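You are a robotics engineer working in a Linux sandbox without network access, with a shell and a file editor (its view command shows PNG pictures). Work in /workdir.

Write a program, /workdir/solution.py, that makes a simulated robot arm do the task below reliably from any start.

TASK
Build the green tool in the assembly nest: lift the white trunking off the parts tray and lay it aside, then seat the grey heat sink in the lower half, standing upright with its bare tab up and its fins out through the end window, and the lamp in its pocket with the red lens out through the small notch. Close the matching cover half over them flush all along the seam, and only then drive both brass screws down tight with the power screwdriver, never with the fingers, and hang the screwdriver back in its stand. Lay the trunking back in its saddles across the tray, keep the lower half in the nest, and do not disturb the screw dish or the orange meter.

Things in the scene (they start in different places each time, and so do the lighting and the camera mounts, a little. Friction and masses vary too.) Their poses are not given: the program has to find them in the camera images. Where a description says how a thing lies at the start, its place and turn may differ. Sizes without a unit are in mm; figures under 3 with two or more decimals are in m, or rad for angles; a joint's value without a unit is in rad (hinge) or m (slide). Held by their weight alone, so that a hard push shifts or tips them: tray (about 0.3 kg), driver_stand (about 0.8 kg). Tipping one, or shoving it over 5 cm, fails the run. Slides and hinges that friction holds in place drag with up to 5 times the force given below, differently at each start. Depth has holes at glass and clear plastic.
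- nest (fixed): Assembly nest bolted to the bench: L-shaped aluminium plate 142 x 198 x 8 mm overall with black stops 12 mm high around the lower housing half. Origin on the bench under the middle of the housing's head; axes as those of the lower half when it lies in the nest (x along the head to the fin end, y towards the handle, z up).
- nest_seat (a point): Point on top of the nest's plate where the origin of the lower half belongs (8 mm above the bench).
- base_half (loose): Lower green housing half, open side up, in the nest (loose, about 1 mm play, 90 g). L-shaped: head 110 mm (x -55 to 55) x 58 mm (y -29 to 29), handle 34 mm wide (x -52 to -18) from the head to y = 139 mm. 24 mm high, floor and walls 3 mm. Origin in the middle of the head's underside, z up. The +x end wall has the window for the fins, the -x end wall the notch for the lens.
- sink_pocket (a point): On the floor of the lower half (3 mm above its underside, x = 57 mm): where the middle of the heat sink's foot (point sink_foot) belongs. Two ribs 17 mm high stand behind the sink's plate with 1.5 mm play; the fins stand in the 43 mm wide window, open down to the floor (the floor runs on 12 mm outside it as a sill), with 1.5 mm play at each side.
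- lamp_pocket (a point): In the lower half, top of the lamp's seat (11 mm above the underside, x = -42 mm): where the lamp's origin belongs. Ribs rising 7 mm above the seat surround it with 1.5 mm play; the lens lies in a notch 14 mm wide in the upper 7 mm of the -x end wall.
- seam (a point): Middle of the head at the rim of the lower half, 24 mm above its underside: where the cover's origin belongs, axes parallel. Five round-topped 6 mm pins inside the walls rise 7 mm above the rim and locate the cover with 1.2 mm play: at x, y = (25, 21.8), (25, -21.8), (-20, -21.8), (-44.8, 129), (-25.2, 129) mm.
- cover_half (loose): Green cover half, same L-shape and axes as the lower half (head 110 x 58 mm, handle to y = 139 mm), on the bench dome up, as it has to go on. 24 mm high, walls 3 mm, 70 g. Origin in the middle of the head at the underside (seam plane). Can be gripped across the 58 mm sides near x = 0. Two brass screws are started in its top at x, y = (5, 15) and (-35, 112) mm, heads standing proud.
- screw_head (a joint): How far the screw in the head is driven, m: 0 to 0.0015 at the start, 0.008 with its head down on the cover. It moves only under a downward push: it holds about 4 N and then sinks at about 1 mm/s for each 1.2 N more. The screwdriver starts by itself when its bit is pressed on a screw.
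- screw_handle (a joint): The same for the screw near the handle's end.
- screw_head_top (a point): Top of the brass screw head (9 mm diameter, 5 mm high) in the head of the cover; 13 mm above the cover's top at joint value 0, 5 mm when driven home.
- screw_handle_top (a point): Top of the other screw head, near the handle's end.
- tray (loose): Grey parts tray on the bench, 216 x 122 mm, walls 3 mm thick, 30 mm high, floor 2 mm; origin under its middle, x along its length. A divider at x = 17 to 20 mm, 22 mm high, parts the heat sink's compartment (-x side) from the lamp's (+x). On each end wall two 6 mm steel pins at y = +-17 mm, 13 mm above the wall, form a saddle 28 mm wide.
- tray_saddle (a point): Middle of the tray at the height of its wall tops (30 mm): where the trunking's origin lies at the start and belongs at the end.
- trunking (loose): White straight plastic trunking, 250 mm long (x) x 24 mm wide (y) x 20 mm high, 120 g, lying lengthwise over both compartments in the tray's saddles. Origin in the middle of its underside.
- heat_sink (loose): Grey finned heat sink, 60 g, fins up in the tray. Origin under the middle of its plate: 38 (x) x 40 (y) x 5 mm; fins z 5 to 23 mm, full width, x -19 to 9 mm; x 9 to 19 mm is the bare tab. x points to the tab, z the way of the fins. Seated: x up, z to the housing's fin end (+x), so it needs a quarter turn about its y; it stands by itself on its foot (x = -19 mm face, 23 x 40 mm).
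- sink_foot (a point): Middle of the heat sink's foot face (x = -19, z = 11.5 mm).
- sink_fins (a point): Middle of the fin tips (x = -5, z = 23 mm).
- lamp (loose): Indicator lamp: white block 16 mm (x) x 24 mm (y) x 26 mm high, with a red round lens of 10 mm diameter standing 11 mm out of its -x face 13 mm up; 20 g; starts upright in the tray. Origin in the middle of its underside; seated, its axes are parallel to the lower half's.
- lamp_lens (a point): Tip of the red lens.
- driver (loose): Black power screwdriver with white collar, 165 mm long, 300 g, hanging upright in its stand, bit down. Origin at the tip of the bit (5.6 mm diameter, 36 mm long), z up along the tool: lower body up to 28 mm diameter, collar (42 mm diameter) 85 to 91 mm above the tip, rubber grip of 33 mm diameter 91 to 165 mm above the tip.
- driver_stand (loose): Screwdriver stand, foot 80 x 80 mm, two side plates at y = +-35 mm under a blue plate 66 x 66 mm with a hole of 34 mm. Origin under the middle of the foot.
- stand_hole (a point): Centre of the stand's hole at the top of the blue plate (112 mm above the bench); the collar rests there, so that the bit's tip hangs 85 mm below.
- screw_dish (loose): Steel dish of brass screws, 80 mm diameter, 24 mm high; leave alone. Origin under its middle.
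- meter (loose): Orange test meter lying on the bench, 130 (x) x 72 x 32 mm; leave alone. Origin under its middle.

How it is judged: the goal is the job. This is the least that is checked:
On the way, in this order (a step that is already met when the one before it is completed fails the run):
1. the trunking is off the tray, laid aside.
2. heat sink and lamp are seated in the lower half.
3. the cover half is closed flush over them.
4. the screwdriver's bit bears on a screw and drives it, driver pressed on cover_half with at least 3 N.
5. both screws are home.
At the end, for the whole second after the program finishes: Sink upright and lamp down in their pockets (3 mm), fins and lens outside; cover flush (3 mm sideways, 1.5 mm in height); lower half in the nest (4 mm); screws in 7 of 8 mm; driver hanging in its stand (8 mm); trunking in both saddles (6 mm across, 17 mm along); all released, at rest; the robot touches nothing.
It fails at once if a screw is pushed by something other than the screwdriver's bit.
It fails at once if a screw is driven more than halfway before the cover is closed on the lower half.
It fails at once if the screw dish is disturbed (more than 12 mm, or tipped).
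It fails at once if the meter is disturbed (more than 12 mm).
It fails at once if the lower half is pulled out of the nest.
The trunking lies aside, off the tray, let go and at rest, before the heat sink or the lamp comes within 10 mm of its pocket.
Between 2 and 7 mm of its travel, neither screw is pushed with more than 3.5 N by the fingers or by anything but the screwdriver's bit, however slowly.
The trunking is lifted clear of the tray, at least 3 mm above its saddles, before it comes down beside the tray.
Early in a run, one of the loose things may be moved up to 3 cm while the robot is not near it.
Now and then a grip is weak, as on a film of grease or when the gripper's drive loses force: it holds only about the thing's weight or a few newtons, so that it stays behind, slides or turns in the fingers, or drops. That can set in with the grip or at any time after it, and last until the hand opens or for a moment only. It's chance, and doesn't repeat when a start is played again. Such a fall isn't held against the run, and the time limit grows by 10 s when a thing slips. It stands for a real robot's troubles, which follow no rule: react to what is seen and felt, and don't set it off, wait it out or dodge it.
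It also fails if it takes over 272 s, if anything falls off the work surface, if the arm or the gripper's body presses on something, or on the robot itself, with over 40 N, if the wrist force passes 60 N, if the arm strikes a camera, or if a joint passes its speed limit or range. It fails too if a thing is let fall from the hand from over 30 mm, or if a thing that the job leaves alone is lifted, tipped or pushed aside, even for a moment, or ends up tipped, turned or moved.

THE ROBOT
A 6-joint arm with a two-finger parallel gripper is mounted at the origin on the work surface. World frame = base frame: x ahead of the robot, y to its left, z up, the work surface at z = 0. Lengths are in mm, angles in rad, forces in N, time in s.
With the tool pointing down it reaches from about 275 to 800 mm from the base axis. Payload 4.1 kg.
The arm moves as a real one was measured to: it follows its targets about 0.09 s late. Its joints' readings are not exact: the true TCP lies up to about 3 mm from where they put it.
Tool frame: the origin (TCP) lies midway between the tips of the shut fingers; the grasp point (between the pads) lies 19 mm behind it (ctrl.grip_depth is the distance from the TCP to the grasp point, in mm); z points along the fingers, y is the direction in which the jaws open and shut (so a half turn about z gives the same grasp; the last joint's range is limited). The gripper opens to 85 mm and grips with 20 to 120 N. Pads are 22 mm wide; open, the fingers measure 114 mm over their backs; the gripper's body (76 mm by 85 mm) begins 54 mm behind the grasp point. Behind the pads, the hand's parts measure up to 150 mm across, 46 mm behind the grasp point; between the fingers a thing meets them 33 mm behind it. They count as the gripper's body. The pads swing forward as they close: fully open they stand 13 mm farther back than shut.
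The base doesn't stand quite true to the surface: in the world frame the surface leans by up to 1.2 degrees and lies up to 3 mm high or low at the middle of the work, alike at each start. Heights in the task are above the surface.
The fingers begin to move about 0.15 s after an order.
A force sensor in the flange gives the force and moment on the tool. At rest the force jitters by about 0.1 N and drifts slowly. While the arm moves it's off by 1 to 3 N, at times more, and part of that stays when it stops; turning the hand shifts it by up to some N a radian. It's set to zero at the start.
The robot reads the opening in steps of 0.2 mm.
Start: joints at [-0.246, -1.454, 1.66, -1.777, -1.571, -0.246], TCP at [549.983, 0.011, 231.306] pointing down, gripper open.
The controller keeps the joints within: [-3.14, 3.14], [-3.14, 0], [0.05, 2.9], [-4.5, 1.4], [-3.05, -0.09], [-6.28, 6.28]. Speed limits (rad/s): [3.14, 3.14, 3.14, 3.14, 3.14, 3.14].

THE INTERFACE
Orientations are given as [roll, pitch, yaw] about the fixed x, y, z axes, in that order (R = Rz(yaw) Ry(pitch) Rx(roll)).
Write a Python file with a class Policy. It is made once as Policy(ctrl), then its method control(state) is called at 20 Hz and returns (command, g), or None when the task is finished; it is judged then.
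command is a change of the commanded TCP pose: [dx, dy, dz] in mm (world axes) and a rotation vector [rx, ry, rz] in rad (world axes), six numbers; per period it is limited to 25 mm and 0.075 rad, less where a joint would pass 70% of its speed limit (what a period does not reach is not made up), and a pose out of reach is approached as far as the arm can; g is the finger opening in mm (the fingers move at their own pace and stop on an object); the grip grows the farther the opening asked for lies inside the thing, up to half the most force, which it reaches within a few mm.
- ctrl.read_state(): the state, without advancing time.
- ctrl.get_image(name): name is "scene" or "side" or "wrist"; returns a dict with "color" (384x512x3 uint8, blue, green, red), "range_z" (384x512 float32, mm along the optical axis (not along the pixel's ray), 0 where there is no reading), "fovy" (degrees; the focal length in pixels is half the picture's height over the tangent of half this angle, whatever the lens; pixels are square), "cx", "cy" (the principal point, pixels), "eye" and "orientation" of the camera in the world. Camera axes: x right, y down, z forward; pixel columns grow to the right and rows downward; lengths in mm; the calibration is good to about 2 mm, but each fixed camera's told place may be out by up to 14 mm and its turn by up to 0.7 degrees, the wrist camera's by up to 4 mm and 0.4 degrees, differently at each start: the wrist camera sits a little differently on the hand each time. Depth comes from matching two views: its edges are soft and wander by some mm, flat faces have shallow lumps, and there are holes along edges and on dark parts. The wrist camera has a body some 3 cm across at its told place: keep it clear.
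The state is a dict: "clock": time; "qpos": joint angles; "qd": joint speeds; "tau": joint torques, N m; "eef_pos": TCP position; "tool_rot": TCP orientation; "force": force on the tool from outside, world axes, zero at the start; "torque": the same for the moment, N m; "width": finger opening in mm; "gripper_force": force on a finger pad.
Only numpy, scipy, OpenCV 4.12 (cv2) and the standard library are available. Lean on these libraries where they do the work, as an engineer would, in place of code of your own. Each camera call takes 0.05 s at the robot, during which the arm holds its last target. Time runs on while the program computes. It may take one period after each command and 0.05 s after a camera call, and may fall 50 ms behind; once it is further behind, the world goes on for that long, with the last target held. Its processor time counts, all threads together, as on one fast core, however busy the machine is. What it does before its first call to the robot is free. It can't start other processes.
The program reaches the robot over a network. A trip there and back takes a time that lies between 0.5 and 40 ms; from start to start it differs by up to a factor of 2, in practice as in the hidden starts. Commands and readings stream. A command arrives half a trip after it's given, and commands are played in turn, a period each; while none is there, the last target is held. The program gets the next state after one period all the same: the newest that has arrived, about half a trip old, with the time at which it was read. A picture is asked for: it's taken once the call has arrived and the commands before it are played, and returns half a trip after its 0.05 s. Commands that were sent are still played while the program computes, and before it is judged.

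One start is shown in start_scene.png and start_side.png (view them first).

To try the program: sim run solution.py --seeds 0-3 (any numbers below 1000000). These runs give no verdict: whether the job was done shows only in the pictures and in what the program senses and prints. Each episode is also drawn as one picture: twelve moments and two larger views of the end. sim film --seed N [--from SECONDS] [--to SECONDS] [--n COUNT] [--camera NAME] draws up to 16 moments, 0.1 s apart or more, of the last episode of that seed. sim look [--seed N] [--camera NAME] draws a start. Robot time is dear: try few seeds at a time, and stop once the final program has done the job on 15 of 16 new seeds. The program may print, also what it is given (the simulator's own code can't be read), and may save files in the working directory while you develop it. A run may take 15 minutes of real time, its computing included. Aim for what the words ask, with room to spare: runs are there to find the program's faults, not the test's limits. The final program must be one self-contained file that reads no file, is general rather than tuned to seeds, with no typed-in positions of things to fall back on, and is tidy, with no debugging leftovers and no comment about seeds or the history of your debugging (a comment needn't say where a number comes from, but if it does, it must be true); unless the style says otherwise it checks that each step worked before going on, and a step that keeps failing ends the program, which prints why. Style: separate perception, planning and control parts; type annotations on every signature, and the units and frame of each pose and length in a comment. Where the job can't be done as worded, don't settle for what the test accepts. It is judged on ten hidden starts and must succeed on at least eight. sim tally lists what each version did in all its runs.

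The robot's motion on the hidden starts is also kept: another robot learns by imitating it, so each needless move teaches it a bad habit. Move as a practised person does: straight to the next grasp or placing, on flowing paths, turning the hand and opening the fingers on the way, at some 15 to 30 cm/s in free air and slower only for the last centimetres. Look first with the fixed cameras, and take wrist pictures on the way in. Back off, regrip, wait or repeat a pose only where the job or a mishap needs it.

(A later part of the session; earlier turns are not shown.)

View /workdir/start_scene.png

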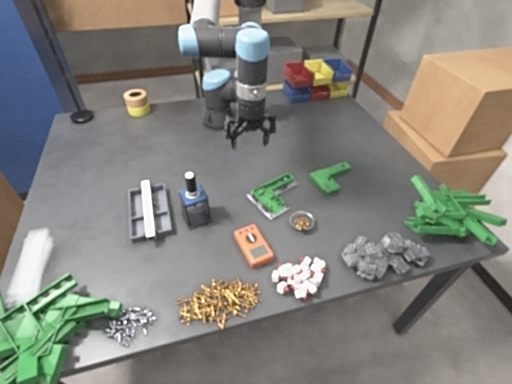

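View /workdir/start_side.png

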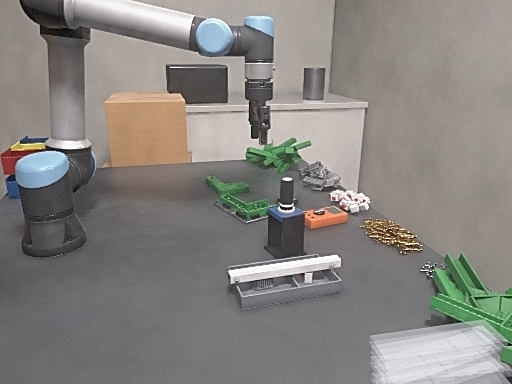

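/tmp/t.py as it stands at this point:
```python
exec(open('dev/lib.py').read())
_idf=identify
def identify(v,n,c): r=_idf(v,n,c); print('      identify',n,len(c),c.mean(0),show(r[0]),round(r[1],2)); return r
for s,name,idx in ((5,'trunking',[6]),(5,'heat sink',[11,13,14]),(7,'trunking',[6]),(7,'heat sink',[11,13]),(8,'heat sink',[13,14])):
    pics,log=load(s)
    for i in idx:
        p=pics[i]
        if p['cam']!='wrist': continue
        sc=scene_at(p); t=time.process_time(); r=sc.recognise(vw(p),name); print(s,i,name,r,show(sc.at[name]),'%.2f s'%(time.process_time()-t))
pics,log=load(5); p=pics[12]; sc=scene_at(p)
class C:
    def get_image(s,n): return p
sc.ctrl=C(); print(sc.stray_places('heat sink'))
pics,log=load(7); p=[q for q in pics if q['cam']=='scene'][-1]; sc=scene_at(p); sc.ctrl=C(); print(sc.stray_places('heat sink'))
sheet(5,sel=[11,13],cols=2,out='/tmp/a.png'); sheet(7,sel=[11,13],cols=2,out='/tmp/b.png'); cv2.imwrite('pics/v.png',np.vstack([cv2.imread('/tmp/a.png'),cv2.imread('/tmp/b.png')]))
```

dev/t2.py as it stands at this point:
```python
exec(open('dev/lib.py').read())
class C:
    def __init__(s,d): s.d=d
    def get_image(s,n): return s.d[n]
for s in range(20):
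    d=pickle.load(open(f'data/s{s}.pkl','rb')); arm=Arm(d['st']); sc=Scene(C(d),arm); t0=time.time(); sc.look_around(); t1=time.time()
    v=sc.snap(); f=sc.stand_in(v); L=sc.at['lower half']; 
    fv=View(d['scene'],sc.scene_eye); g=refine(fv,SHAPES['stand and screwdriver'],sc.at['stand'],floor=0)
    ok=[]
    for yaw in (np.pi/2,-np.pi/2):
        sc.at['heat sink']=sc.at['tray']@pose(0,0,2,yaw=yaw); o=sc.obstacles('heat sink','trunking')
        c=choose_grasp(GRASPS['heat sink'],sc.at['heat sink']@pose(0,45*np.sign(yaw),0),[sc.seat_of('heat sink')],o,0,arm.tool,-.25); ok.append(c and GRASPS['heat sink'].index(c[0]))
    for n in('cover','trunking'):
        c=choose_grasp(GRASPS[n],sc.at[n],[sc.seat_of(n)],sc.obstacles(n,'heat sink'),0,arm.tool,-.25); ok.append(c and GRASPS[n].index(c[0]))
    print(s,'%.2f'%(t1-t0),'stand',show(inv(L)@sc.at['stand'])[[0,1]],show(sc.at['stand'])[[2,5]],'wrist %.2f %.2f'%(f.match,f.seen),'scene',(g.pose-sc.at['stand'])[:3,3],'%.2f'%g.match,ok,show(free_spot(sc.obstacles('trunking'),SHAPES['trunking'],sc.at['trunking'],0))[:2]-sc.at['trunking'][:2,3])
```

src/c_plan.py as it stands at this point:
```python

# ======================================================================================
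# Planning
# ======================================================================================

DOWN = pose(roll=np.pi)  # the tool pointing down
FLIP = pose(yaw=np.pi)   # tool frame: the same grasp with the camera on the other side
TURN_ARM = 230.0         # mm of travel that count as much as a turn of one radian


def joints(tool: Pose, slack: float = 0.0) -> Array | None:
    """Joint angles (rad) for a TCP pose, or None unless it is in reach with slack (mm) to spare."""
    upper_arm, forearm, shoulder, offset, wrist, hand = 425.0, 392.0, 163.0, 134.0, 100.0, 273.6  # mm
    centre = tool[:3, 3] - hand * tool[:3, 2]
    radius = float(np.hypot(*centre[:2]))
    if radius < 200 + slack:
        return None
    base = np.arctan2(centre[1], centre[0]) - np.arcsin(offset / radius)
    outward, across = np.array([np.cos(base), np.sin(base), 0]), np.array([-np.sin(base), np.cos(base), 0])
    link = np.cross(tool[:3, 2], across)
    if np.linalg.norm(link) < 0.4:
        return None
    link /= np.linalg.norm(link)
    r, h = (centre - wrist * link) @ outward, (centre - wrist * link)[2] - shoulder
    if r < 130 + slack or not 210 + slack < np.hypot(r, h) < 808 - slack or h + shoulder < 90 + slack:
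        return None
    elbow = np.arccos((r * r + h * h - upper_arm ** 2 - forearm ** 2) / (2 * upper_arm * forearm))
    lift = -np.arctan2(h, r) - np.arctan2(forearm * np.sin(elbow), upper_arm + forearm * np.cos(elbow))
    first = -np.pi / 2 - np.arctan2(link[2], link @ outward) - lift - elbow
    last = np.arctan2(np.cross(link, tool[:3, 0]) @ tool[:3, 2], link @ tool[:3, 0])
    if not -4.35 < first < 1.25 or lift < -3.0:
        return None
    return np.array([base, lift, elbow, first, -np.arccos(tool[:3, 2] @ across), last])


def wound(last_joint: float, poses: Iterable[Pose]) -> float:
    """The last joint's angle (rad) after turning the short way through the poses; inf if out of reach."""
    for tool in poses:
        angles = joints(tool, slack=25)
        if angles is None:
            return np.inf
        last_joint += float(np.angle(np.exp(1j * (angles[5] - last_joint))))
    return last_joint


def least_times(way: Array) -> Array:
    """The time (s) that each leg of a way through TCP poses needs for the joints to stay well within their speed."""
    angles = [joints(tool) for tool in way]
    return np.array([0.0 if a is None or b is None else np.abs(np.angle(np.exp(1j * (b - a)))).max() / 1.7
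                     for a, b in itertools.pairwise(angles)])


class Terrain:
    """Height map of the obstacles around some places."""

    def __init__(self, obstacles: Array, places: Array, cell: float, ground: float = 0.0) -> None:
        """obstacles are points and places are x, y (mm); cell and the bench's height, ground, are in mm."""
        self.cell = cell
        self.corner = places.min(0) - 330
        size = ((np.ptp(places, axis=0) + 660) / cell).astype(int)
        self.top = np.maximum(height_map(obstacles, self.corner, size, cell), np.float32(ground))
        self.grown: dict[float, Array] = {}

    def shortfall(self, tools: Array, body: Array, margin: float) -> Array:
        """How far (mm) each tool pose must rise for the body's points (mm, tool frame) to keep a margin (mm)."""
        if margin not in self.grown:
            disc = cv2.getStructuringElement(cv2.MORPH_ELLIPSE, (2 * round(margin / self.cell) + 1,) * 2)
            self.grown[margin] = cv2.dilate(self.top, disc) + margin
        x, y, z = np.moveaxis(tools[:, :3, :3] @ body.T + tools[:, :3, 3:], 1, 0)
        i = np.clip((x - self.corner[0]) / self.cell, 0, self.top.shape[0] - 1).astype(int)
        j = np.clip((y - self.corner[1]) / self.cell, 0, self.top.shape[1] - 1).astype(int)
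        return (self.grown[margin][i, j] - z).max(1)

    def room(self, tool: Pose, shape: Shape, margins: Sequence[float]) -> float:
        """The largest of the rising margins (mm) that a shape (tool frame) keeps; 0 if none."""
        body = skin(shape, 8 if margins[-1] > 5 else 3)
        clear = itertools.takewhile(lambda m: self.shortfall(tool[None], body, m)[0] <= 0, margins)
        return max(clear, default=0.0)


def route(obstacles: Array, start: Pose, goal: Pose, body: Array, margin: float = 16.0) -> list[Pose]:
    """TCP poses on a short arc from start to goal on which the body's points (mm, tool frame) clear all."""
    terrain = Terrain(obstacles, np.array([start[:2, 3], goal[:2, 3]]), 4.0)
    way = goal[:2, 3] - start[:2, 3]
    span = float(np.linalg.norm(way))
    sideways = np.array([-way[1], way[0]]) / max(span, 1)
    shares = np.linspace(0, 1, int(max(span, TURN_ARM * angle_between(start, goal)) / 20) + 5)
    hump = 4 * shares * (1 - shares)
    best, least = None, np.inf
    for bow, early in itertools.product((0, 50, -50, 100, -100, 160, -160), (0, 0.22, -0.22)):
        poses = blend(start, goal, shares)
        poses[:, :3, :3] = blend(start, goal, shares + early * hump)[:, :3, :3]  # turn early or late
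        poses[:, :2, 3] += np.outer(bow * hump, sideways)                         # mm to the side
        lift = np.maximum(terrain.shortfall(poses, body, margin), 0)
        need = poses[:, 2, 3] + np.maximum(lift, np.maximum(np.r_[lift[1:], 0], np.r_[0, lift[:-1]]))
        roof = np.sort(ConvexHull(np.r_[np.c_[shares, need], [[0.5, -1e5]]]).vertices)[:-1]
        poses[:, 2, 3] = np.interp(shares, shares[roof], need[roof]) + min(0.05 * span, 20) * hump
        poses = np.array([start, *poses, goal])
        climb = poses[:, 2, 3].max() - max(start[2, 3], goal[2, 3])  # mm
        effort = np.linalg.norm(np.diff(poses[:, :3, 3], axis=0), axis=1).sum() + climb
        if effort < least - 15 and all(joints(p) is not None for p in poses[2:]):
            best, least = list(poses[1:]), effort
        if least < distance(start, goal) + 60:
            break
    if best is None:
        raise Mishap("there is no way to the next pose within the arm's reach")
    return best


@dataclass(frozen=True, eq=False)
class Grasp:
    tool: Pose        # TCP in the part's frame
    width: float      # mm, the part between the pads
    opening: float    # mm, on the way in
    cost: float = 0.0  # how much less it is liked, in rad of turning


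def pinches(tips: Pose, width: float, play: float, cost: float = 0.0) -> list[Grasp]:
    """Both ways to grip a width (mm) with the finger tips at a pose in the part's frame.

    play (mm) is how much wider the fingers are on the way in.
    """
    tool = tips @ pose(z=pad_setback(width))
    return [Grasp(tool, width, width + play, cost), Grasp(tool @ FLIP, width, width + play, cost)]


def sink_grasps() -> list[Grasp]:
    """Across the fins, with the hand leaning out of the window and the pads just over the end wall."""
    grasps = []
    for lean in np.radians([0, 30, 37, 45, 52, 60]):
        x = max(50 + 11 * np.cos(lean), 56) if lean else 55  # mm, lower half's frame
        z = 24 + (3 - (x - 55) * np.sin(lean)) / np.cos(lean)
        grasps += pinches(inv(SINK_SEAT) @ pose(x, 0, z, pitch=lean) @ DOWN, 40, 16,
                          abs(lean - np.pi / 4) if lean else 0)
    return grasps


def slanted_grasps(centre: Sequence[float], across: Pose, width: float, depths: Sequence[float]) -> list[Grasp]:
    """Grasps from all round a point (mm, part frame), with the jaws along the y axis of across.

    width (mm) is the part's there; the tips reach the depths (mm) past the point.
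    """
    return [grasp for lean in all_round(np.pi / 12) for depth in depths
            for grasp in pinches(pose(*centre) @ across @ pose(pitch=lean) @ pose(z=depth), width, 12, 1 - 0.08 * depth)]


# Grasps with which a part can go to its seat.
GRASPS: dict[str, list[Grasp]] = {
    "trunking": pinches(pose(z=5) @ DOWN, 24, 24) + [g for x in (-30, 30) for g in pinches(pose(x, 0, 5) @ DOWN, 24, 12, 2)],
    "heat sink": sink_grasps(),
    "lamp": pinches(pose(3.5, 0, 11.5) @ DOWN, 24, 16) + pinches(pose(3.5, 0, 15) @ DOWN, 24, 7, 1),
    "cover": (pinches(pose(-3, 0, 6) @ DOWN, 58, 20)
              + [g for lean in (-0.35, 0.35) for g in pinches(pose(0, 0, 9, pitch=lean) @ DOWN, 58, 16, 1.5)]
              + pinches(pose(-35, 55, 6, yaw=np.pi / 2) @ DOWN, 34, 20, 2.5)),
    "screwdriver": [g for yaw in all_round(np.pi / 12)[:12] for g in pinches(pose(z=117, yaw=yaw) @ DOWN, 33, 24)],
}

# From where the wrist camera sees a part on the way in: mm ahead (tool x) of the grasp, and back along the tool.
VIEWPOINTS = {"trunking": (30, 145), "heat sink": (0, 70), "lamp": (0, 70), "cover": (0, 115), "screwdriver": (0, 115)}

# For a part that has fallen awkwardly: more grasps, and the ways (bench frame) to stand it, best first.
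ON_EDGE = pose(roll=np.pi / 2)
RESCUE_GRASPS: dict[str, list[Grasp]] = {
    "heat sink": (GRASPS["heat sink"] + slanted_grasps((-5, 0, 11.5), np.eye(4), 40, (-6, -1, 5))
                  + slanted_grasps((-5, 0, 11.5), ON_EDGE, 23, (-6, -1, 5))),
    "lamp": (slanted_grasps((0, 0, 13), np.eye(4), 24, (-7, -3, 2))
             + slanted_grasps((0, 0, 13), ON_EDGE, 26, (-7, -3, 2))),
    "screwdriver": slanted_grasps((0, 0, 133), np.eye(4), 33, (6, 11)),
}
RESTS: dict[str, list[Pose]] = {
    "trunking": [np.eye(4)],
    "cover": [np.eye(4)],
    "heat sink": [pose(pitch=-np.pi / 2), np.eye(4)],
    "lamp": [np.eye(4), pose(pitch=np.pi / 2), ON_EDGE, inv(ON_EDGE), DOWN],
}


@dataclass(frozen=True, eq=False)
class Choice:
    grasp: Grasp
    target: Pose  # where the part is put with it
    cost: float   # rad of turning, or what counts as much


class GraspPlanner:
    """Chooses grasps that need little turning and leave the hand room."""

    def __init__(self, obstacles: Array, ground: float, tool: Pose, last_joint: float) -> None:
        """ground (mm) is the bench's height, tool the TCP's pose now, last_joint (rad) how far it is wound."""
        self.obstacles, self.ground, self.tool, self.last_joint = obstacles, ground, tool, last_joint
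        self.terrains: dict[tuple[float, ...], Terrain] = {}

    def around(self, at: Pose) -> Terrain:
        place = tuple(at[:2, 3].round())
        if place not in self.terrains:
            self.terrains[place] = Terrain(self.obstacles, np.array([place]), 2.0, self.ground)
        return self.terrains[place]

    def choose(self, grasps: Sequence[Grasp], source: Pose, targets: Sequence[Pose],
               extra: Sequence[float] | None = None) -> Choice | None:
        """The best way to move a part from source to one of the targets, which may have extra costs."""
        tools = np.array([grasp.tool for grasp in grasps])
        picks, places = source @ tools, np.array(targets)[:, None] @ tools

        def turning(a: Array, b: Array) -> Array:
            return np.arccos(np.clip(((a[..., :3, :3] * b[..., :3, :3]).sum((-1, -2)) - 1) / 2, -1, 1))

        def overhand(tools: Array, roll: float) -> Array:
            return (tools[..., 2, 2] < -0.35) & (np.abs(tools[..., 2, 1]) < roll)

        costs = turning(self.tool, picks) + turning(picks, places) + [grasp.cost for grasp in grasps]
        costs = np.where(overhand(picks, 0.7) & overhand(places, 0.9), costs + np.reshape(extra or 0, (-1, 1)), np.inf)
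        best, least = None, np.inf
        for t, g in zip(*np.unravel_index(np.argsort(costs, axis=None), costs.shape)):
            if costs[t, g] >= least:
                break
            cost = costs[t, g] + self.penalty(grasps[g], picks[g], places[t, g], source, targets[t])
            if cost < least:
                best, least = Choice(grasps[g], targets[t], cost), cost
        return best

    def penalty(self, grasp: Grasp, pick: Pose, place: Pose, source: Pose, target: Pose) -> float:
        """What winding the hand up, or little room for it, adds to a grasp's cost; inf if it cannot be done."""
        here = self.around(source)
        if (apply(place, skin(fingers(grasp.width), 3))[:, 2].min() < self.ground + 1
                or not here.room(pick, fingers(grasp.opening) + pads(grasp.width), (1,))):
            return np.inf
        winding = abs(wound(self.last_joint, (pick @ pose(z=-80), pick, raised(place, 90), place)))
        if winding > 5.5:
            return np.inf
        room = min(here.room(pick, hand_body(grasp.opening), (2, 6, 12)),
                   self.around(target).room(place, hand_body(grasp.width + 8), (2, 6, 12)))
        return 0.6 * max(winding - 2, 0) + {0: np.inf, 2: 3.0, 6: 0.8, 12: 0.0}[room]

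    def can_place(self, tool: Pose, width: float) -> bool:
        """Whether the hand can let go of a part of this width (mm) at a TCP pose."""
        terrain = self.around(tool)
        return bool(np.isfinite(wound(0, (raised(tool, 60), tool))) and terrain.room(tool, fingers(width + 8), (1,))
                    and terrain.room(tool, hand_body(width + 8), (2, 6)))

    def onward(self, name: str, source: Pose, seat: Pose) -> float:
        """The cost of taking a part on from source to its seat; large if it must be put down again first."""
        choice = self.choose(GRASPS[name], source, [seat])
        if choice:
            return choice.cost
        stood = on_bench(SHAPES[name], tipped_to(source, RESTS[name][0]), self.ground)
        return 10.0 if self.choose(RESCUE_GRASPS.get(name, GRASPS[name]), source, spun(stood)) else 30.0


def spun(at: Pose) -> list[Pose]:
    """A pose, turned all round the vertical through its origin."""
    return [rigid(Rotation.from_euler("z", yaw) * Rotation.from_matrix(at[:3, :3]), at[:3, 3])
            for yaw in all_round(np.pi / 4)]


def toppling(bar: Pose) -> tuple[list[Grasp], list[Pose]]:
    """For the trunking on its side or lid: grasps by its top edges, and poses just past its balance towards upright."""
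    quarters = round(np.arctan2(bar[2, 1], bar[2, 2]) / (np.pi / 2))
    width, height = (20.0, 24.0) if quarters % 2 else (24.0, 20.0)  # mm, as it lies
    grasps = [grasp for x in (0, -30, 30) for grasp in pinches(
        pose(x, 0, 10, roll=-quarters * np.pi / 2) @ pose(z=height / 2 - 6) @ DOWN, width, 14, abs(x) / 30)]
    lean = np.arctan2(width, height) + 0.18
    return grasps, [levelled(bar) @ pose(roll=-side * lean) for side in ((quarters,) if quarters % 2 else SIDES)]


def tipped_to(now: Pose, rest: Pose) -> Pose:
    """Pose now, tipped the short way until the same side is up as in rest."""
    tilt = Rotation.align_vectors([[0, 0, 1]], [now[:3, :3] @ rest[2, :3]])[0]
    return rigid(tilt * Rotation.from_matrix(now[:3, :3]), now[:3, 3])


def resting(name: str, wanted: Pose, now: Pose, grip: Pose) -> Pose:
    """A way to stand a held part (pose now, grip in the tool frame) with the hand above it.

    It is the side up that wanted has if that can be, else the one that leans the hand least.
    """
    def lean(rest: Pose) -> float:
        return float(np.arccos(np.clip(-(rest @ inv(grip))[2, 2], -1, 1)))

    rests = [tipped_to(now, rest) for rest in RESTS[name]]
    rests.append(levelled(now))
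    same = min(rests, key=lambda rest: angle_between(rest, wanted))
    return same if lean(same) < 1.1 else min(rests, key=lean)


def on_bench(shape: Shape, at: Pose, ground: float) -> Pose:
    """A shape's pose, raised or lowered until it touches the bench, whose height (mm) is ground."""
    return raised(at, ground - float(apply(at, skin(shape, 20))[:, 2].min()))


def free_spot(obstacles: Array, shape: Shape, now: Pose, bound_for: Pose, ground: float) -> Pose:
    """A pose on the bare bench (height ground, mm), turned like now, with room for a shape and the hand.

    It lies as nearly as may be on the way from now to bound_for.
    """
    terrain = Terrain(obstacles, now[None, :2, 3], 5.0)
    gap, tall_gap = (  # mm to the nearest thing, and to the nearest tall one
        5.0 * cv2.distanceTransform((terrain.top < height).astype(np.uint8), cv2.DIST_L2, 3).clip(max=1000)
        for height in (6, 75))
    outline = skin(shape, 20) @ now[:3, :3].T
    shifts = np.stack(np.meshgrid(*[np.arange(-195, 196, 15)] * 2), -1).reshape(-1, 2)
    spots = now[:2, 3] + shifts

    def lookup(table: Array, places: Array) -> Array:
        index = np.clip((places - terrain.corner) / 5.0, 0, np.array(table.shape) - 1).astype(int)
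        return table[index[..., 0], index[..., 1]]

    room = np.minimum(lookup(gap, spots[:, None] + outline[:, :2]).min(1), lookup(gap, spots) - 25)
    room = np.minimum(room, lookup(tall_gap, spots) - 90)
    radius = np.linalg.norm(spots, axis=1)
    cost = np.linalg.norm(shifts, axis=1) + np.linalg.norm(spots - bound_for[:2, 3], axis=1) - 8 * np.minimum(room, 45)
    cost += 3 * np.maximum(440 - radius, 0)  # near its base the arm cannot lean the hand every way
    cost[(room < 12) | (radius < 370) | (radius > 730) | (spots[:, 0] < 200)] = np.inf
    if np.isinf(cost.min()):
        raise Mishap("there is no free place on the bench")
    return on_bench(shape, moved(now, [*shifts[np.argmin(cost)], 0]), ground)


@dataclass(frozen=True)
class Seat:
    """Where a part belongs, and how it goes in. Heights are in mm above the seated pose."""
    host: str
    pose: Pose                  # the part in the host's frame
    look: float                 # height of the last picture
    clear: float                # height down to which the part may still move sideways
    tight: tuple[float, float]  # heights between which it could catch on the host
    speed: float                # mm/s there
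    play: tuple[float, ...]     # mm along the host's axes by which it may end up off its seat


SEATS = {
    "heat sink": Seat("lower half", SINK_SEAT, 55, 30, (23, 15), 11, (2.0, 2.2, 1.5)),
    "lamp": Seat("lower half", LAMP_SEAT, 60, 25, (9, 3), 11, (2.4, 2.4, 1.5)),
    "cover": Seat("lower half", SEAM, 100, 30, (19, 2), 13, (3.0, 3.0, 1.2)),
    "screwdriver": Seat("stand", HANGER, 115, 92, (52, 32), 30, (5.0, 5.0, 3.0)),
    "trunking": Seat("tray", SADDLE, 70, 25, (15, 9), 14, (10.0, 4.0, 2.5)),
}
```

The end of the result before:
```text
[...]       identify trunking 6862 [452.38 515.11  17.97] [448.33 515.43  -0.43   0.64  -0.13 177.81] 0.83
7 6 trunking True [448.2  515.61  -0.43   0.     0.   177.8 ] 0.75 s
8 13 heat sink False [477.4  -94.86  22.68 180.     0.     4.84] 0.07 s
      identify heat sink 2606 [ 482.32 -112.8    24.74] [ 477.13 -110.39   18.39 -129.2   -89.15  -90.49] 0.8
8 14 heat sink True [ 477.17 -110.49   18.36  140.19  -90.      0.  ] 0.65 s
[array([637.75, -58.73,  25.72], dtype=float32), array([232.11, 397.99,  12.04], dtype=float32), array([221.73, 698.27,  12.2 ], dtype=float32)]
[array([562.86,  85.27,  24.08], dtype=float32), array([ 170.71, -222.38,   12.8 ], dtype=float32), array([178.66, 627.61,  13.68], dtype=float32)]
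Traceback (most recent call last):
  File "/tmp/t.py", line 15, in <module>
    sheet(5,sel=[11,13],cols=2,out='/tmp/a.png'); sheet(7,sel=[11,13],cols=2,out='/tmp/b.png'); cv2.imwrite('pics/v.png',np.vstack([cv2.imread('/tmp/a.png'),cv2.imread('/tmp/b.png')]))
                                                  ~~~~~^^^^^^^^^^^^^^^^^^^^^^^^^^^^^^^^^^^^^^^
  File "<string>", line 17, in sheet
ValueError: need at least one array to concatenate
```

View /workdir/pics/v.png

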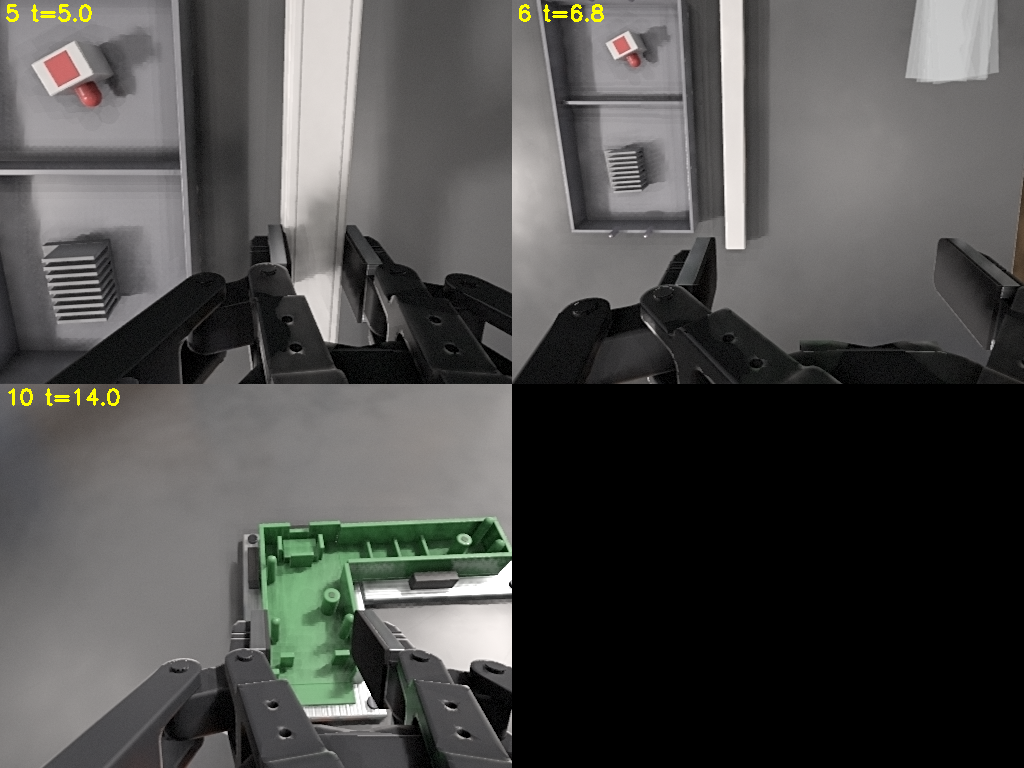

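```bash
cd /workdir && cat > /tmp/t.py <<'E'
exec(open('dev/lib.py').read())
pics,log=load(5)
def dv(p,lo,hi):
    d=p['range_z']; g=cv2.applyColorMap(np.clip((d-lo)/(hi-lo)*255,0,255).astype(np.uint8),cv2.COLORMAP_TURBO); g[d<=0]=0; return g
cv2.imwrite('pics/v.png',np.vstack([np.hstack([pics[1]['color'],pics[2]['color'],pics[6]['color']]),np.hstack([dv(pics[1],500,1700),dv(pics[2],500,1700),dv(pics[6],200,450)])]))
pics,log=load(7)
for i,p in enumerate(pics):
    if i>8 and p['cam']=='wrist' and not p['load']:
        sc=scene_at(p); r=sc.recognise(vw(p),'heat sink'); print(i,r,show(sc.at['heat sink']), show(sc.at['stand']))
E
python3 /tmp/t.py
```

View /workdir/pics/v.png

```text
10 False [483.57  59.97  22.23  36.38 -65.04 112.63] [572.4   63.91  -0.29   0.     0.   -16.35]
12 False [483.57  59.97  22.23  36.38 -65.04 112.63] [572.41  63.88  -0.3    0.     0.   -16.4 ]
14 False [483.57  59.97  22.23  36.38 -65.04 112.63] [572.41  63.95  -0.31   0.     0.   -16.19]
16 False [483.57  59.97  22.23  36.38 -65.04 112.63] [571.59  64.72  -0.08   0.     0.   -16.04]
17 False [483.57  59.97  22.23  36.38 -65.04 112.63] [572.43  63.8   -0.31   0.     0.   -16.38]
```

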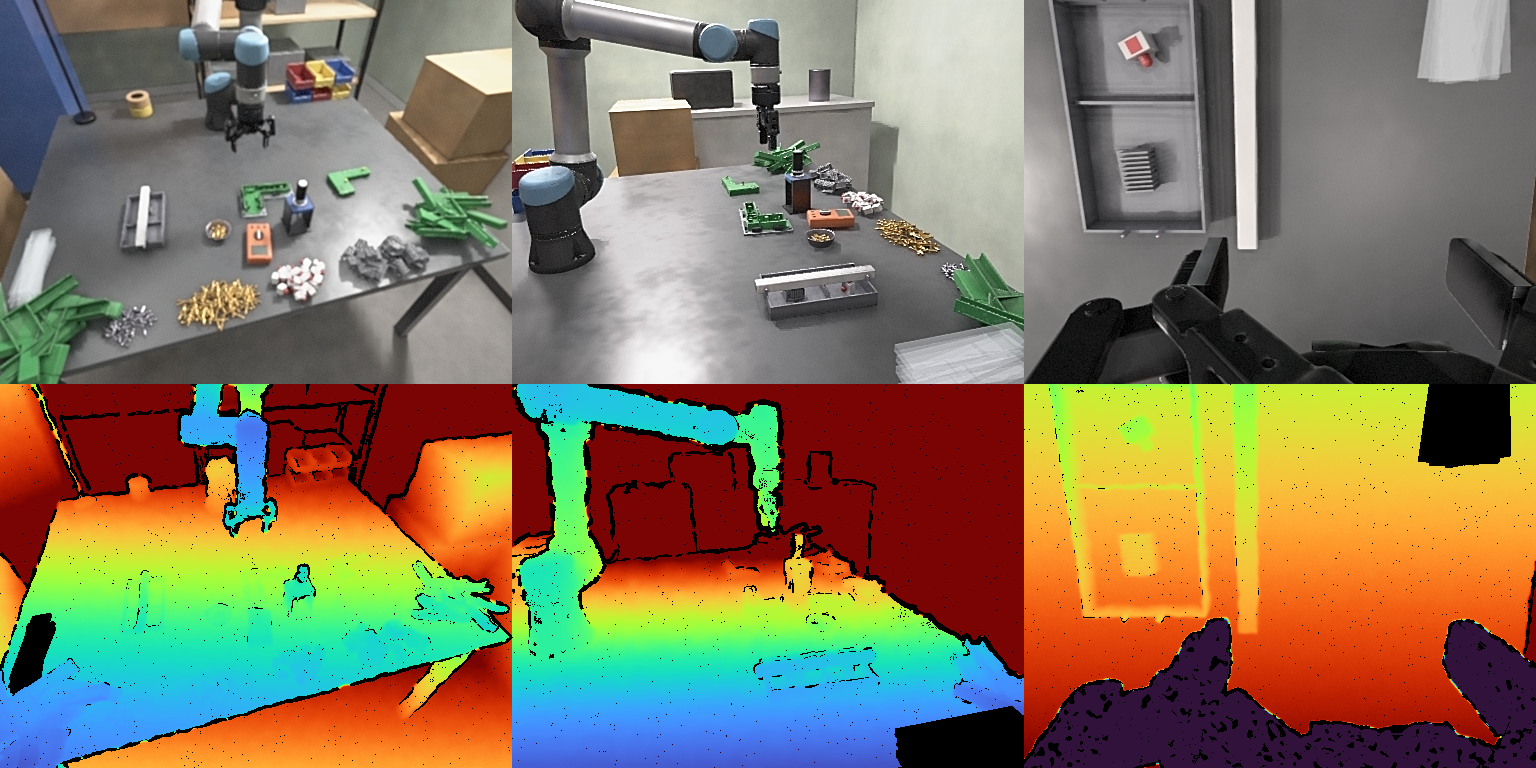

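```bash
cd /workdir && cat dev/t2.py; cat > /tmp/t.py <<'E'
exec(open('dev/lib.py').read())
for s in range(20):
    d=pickle.load(open(f'data/s{s}.pkl','rb'))
    if s==0: print(type(d), d.keys() if isinstance(d,dict) else len(d))
    out=[]
    for cam in ('scene','side'):
        v=fixed_view(d[cam])
        rays=np.stack([v.ray_x,v.ray_y,np.ones_like(v.ray_x)],-1)@v.eye[:3,:3].T
        t=v.eye[2,3]/np.maximum(-rays[...,2],1e-3); hit=v.eye[:3,3]+rays*t[...,None]
        for m in (~v.known, v.known&(v.depth>t+40)):
            h=hit[m&(hit[...,0]>150)]; r=np.hypot(h[:,0],h[:,1]); k=np.argsort(r)[5] if len(r)>5 else None
            out.append('-' if k is None else '%4.0f (%4.0f %4.0f)'%(r[k],*h[k,:2]))
    print(s,*out,sep=' | ')
E
python3 /tmp/t.py
```

```text
exec(open('dev/lib.py').read())
class C:
    def __init__(s,d): s.d=d
    def get_image(s,n): return s.d[n]
for s in range(20):
    d=pickle.load(open(f'data/s{s}.pkl','rb')); arm=Arm(d['st']); sc=Scene(C(d),arm); t0=time.time(); sc.look_around(); t1=time.time()
    v=sc.snap(); f=sc.stand_in(v); L=sc.at['lower half']; 
    fv=View(d['scene'],sc.scene_eye); g=refine(fv,SHAPES['stand and screwdriver'],sc.at['stand'],floor=0)
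    ok=[]
    for yaw in (np.pi/2,-np.pi/2):
        sc.at['heat sink']=sc.at['tray']@pose(0,0,2,yaw=yaw); o=sc.obstacles('heat sink','trunking')
        c=choose_grasp(GRASPS['heat sink'],sc.at['heat sink']@pose(0,45*np.sign(yaw),0),[sc.seat_of('heat sink')],o,0,arm.tool,-.25); ok.append(c and GRASPS['heat sink'].index(c[0]))
    for n in('cover','trunking'):
        c=choose_grasp(GRASPS[n],sc.at[n],[sc.seat_of(n)],sc.obstacles(n,'heat sink'),0,arm.tool,-.25); ok.append(c and GRASPS[n].index(c[0]))
    print(s,'%.2f'%(t1-t0),'stand',show(inv(L)@sc.at['stand'])[[0,1]],show(sc.at['stand'])[[2,5]],'wrist %.2f %.2f'%(f.match,f.seen),'scene',(g.pose-sc.at['stand'])[:3,3],'%.2f'%g.match,ok,show(free_spot(sc.obstacles('trunking'),SHAPES['trunking'],sc.at['trunking'],0))[:2]-sc.at['trunking'][:2,3])
<class 'dict'> dict_keys(['scene', 'side', 'wrist', 'st'])
0 |  830 ( 504 -660) |  765 ( 159 -748) |  818 ( 617 -538) |  459 ( 339  309)
1 |  841 ( 513 -666) |  765 ( 191  741) |  827 ( 617 -551) |  394 ( 153  363)
2 |  825 ( 500 -657) |  757 ( 171 -738) |  827 ( 621 -545) |  551 ( 259  486)
3 |  838 ( 520 -656) |  770 ( 151 -755) |  825 ( 623 -540) |  477 ( 376  294)
4 |  834 ( 495 -671) |  771 ( 151  756) |  817 ( 609 -545) |  391 ( 330  210)
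5 |  847 ( 515 -673) |  760 ( 151  745) |  819 ( 607 -550) |  409 ( 255  320)
6 |  844 ( 516 -668) |  767 ( 151  752) |  815 ( 617 -533) |  431 ( 237  360)
7 |  818 ( 496 -651) |  760 ( 167 -742) |  813 ( 612 -535) |  373 ( 248  279)
8 |  847 ( 516 -671) |  764 ( 191  740) |  826 ( 608 -559) |  492 ( 247  426)
9 |  828 ( 510 -651) |  758 ( 178 -737) |  811 ( 607 -539) |  470 ( 411  229)
10 |  825 ( 516 -644) |  754 ( 165 -736) |  807 ( 604 -535) |  476 ( 165  446)
11 |  845 ( 513 -671) |  763 ( 196  738) |  824 ( 618 -545) |  520 ( 254  454)
12 |  837 ( 519 -657) |  765 ( 164  747) |  812 ( 607 -540) |  484 ( 260  408)
13 |  830 ( 495 -666) |  762 ( 152 -747) |  822 ( 614 -547) |  351 ( 151  317)
14 |  828 ( 505 -656) |  762 ( 156 -746) |  818 ( 612 -543) |  407 ( 245  325)
15 |  827 ( 495 -662) |  763 ( 169 -744) |  817 ( 615 -539) |  390 ( 353  167)
16 |  830 ( 509 -656) |  757 ( 169 -738) |  824 ( 616 -547) |  323 ( 160  281)
17 |  841 ( 524 -657) |  768 ( 200  741) |  813 ( 610 -538) |  451 ( 229  389)
18 |  829 ( 500 -662) |  759 ( 162 -741) |  814 ( 613 -536) |  546 ( 186  513)
19 |  828 ( 496 -663) |  769 ( 154 -753) |  822 ( 622 -537) |  420 ( 199  370)
```

```bash
cd /workdir && cat > /tmp/e4.py <<'E'
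exec(open('dev/ed.py').read())
c=F('c_plan.py')
c.r('''    radius = np.linalg.norm(spots, axis=1)
''','''    radius = np.linalg.norm(spots, axis=1)
    farthest = np.linalg.norm(spots[:, None] + outline[:, :2], axis=2).max(1)
''')
c.r("(radius > 730) |","(radius > 730) | (farthest > WORK_RING[1] - 15) |")
E
python3 /tmp/e4.py; cat > /tmp/t.py <<'E'
exec(open('dev/lib.py').read())
class Stop(Exception): pass
def drive(job,gen):
    t=time.process_time()
    try:
        for _ in gen: pass
    except Stop as e: return e.args[0],time.process_time()-t
    except Mishap as e: return None,str(e)
def pick(s,name,choice):
    raise Stop(choice)
    yield
Job.pick=pick
rng=np.random.default_rng(0)
for s in (0,3,4,9,11,16,17):
    pics,log=load(s); p=[q for q in pics if 'lamp' in q['at'] and q['cam']=='wrist'][1]
    arm=Arm(p['st']); arm.rebase(p['bench']); job=Job(None,arm); job.scene=sc=scene_at(p)
    up=sc.at['trunking'].copy()
    for r in (np.pi/2,-np.pi/2,np.pi):
        sc.at['trunking']=on_bench(SHAPES['trunking'],up@pose(roll=r),0)
        c,t=drive(job,job.roll_over())
        if c is None: print(s,r,t); continue
        tool=c.target@c.grasp.tool; low=apply(tool,skin(fingers(c.grasp.width+8),3))[:,2].min()
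        print(s,'%.1f'%r,show(sc.at['trunking']),show(c.target),'cost %.1f'%c.cost,'%.2fs'%t,'fall %.1f'%(4+2-low))
    sc.at['trunking']=up
    for name in ('lamp','heat sink'):
      keep=sc.at[name]
      for rest in (ON_EDGE,DOWN,pose(pitch=np.pi/2)):
        sc.at[name]=sc.spot_for(name,pose(rng.uniform(380,650),rng.uniform(-200,200),yaw=rng.uniform(-3,3))@rest); seq=[]; T=0
        for k in range(5):
            if job.planner(name).choose(GRASPS[name],sc.at[name],[sc.seat_of(name)]): seq.append('OK'); break
            c,t=drive(job,job.turn_over(name))
            if c is None: seq.append(t); break
            T+=t; sc.at[name]=c.target; seq.append(tuple(c.target[2,:3].round().astype(int).tolist()))
        print('   ',name,rest[2,:3].round(),seq,'%.1fs'%T)
      sc.at[name]=keep
E
python3 /tmp/t.py
```

```text
0 1.6 [ 426.11 -492.22   12.     90.      0.     -8.28] [ 411.11 -552.22   11.69   39.88    0.     36.72] cost 2.3 0.18s fall 0.5
0 -1.6 [ 426.11 -492.22   12.    -90.      0.     -8.28] [ 426.11 -492.22   11.69  -39.88    0.     -8.28] cost 1.7 0.15s fall 0.5
0 3.141592653589793 there is no room to roll the trunking over
    lamp [0. 1. 0.] [(-1, 0, 0), (0, 0, 1), 'OK'] 0.8s
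    lamp [ 0.  0. -1.] [(-1, 0, 0), (0, 0, 1), 'OK'] 0.3s
    lamp [-1.  0.  0.] [(0, 0, 1), 'OK'] 0.1s
    heat sink [0. 1. 0.] [(1, 0, 0), 'OK'] 0.1s
    heat sink [ 0.  0. -1.] [(1, 0, 0), 'OK'] 0.1s
    heat sink [-1.  0.  0.] [(0, 0, 1), 'OK'] 0.3s
3 1.6 [ 485.01 -346.97   12.     90.      0.   -179.41] [ 485.01 -346.97   11.69   39.88    0.   -179.41] cost 1.8 0.13s fall 0.5
3 -1.6 [ 485.01 -346.97   12.    -90.      0.   -179.41] [ 440.01 -406.97   11.69  -39.88    0.    135.59] cost 2.4 0.14s fall 0.5
3 3.141592653589793 there is no room to roll the trunking over
    lamp [0. 1. 0.] [(-1, 0, 0), (0, 0, 1), 'OK'] 0.9s
    lamp [ 0.  0. -1.] [(0, 0, -1), (0, 0, -1), (0, 0, -1), (0, 0, -1), (0, 0, -1)] 0.7s
    lamp [-1.  0.  0.] [(0, 0, 1), 'OK'] 0.2s
    heat sink [0. 1. 0.] [(1, 0, 0), 'OK'] 0.1s
    heat sink [ 0.  0. -1.] [(1, 0, 0), 'OK'] 0.2s
    heat sink [-1.  0.  0.] ['there is no room to grip the heat sink'] 0.0s
4 1.6 [ 513.02  510.88   12.     90.      0.   -179.98] [453.02 570.88  11.69  39.88   0.   135.02] cost 2.4 0.14s fall 0.5
4 -1.6 [ 513.02  510.88   12.    -90.      0.   -179.98] [ 393.02  525.88   11.69  -39.88    0.   -134.98] cost 2.6 0.13s fall 0.5
4 3.141592653589793 there is no room to roll the trunking over
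    lamp [0. 1. 0.] [(-1, 0, 0), (0, 0, 1), 'OK'] 0.4s
    lamp [ 0.  0. -1.] [(-1, 0, 0), (0, 0, 1), 'OK'] 0.4s
    lamp [-1.  0.  0.] [(0, 0, 1), 'OK'] 0.1s
    heat sink [0. 1. 0.] [(1, 0, 0), 'OK'] 0.2s
    heat sink [ 0.  0. -1.] [(1, 0, 0), 'OK'] 0.1s
    heat sink [-1.  0.  0.] [(0, 0, 1), 'OK'] 0.2s
9 1.6 [ 513.88 -357.62   12.     90.      0.     -7.09] [ 498.88 -417.62   11.69   39.88    0.     37.91] cost 2.6 0.14s fall 0.5
9 -1.6 [ 513.88 -357.62   12.    -90.      0.     -7.09] [ 513.88 -357.62   11.69  -39.88    0.     -7.09] cost 2.0 0.13s fall 0.5
9 3.141592653589793 there is no room to roll the trunking over
    lamp [0. 1. 0.] [(0, 1, 0), (0, 1, 0), (0, 1, 0), (0, 1, 0), (0, 1, 0)] 0.6s
    lamp [ 0.  0. -1.] [(-1, 0, 0), (0, 0, 1), 'OK'] 0.4s
    lamp [-1.  0.  0.] [(-1, 0, 0), (0, 0, 1), 'OK'] 0.5s
    heat sink [0. 1. 0.] [(1, 0, 0), 'OK'] 0.2s
    heat sink [ 0.  0. -1.] [(1, 0, 0), 'OK'] 0.1s
    heat sink [-1.  0.  0.] ['there is no room to grip the heat sink'] 0.0s
11 1.6 [ 460.66  490.89   12.     90.      0.   -179.65] [460.66 565.89  11.69  39.88   0.   135.35] cost 1.6 0.13s fall 0.5
11 -1.6 [ 460.66  490.89   12.    -90.      0.   -179.65] [ 460.66  490.89   11.69  -39.88    0.   -179.65] cost 1.1 0.13s fall 0.5
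11 3.141592653589793 there is no room to roll the trunking over
    lamp [0. 1. 0.] [(0, 1, 0), (0, 1, 0), (0, 1, 0), (0, 1, 0), (0, 1, 0)] 0.7s
    lamp [ 0.  0. -1.] [(-1, 0, 0), (0, 0, 1), 'OK'] 0.6s
    lamp [-1.  0.  0.] [(0, 0, 1), 'OK'] 0.1s
    heat sink [0. 1. 0.] [(1, 0, 0), 'OK'] 0.2s
    heat sink [ 0.  0. -1.] [(1, 0, 0), 'OK'] 0.1s
    heat sink [-1.  0.  0.] ['there is no room to grip the heat sink'] 0.0s
16 1.6 [ 462.54  485.37   12.     90.      0.   -176.25] [462.54 560.37  11.69  39.88   0.   138.75] cost 1.7 0.13s fall 0.5
16 -1.6 [ 462.54  485.37   12.    -90.      0.   -176.25] [ 462.54  485.37   11.69  -39.88    0.   -176.25] cost 1.1 0.12s fall 0.5
16 3.141592653589793 there is no room to roll the trunking over
    lamp [0. 1. 0.] [(-1, 0, 0), (0, 0, 1), 'OK'] 0.3s
    lamp [ 0.  0. -1.] [(-1, 0, 0), (0, 0, 1), 'OK'] 0.5s
    lamp [-1.  0.  0.] [(0, 0, 1), 'OK'] 0.1s
    heat sink [0. 1. 0.] [(1, 0, 0), 'OK'] 0.1s
    heat sink [ 0.  0. -1.] [(1, 0, 0), 'OK'] 0.1s
    heat sink [-1.  0.  0.] [(0, 0, 1), (1, 0, 0), 'OK'] 0.6s
17 1.6 [497.63 433.46  12.    90.     0.     2.15] [497.63 433.46  11.69  39.88   0.     2.15] cost 1.1 0.10s fall 0.5
17 -1.6 [497.63 433.46  12.   -90.     0.     2.15] [497.63 508.46  11.69 -39.88   0.   -42.85] cost 1.7 0.11s fall 0.5
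17 3.141592653589793 there is no room to roll the trunking over
    lamp [0. 1. 0.] [(0, 1, 0), (-1, 0, 0), (0, 0, 1), 'OK'] 0.4s
    lamp [ 0.  0. -1.] [(-1, 0, 0), (0, 0, 1), 'OK'] 0.4s
    lamp [-1.  0.  0.] [(0, 0, 1), 'OK'] 0.2s
    heat sink [0. 1. 0.] ['there is no room to grip the heat sink'] 0.0s
    heat sink [ 0.  0. -1.] [(1, 0, 0), 'OK'] 0.2s
    heat sink [-1.  0.  0.] [(0, 0, 1), (1, 0, 0), 'OK'] 0.5s
```

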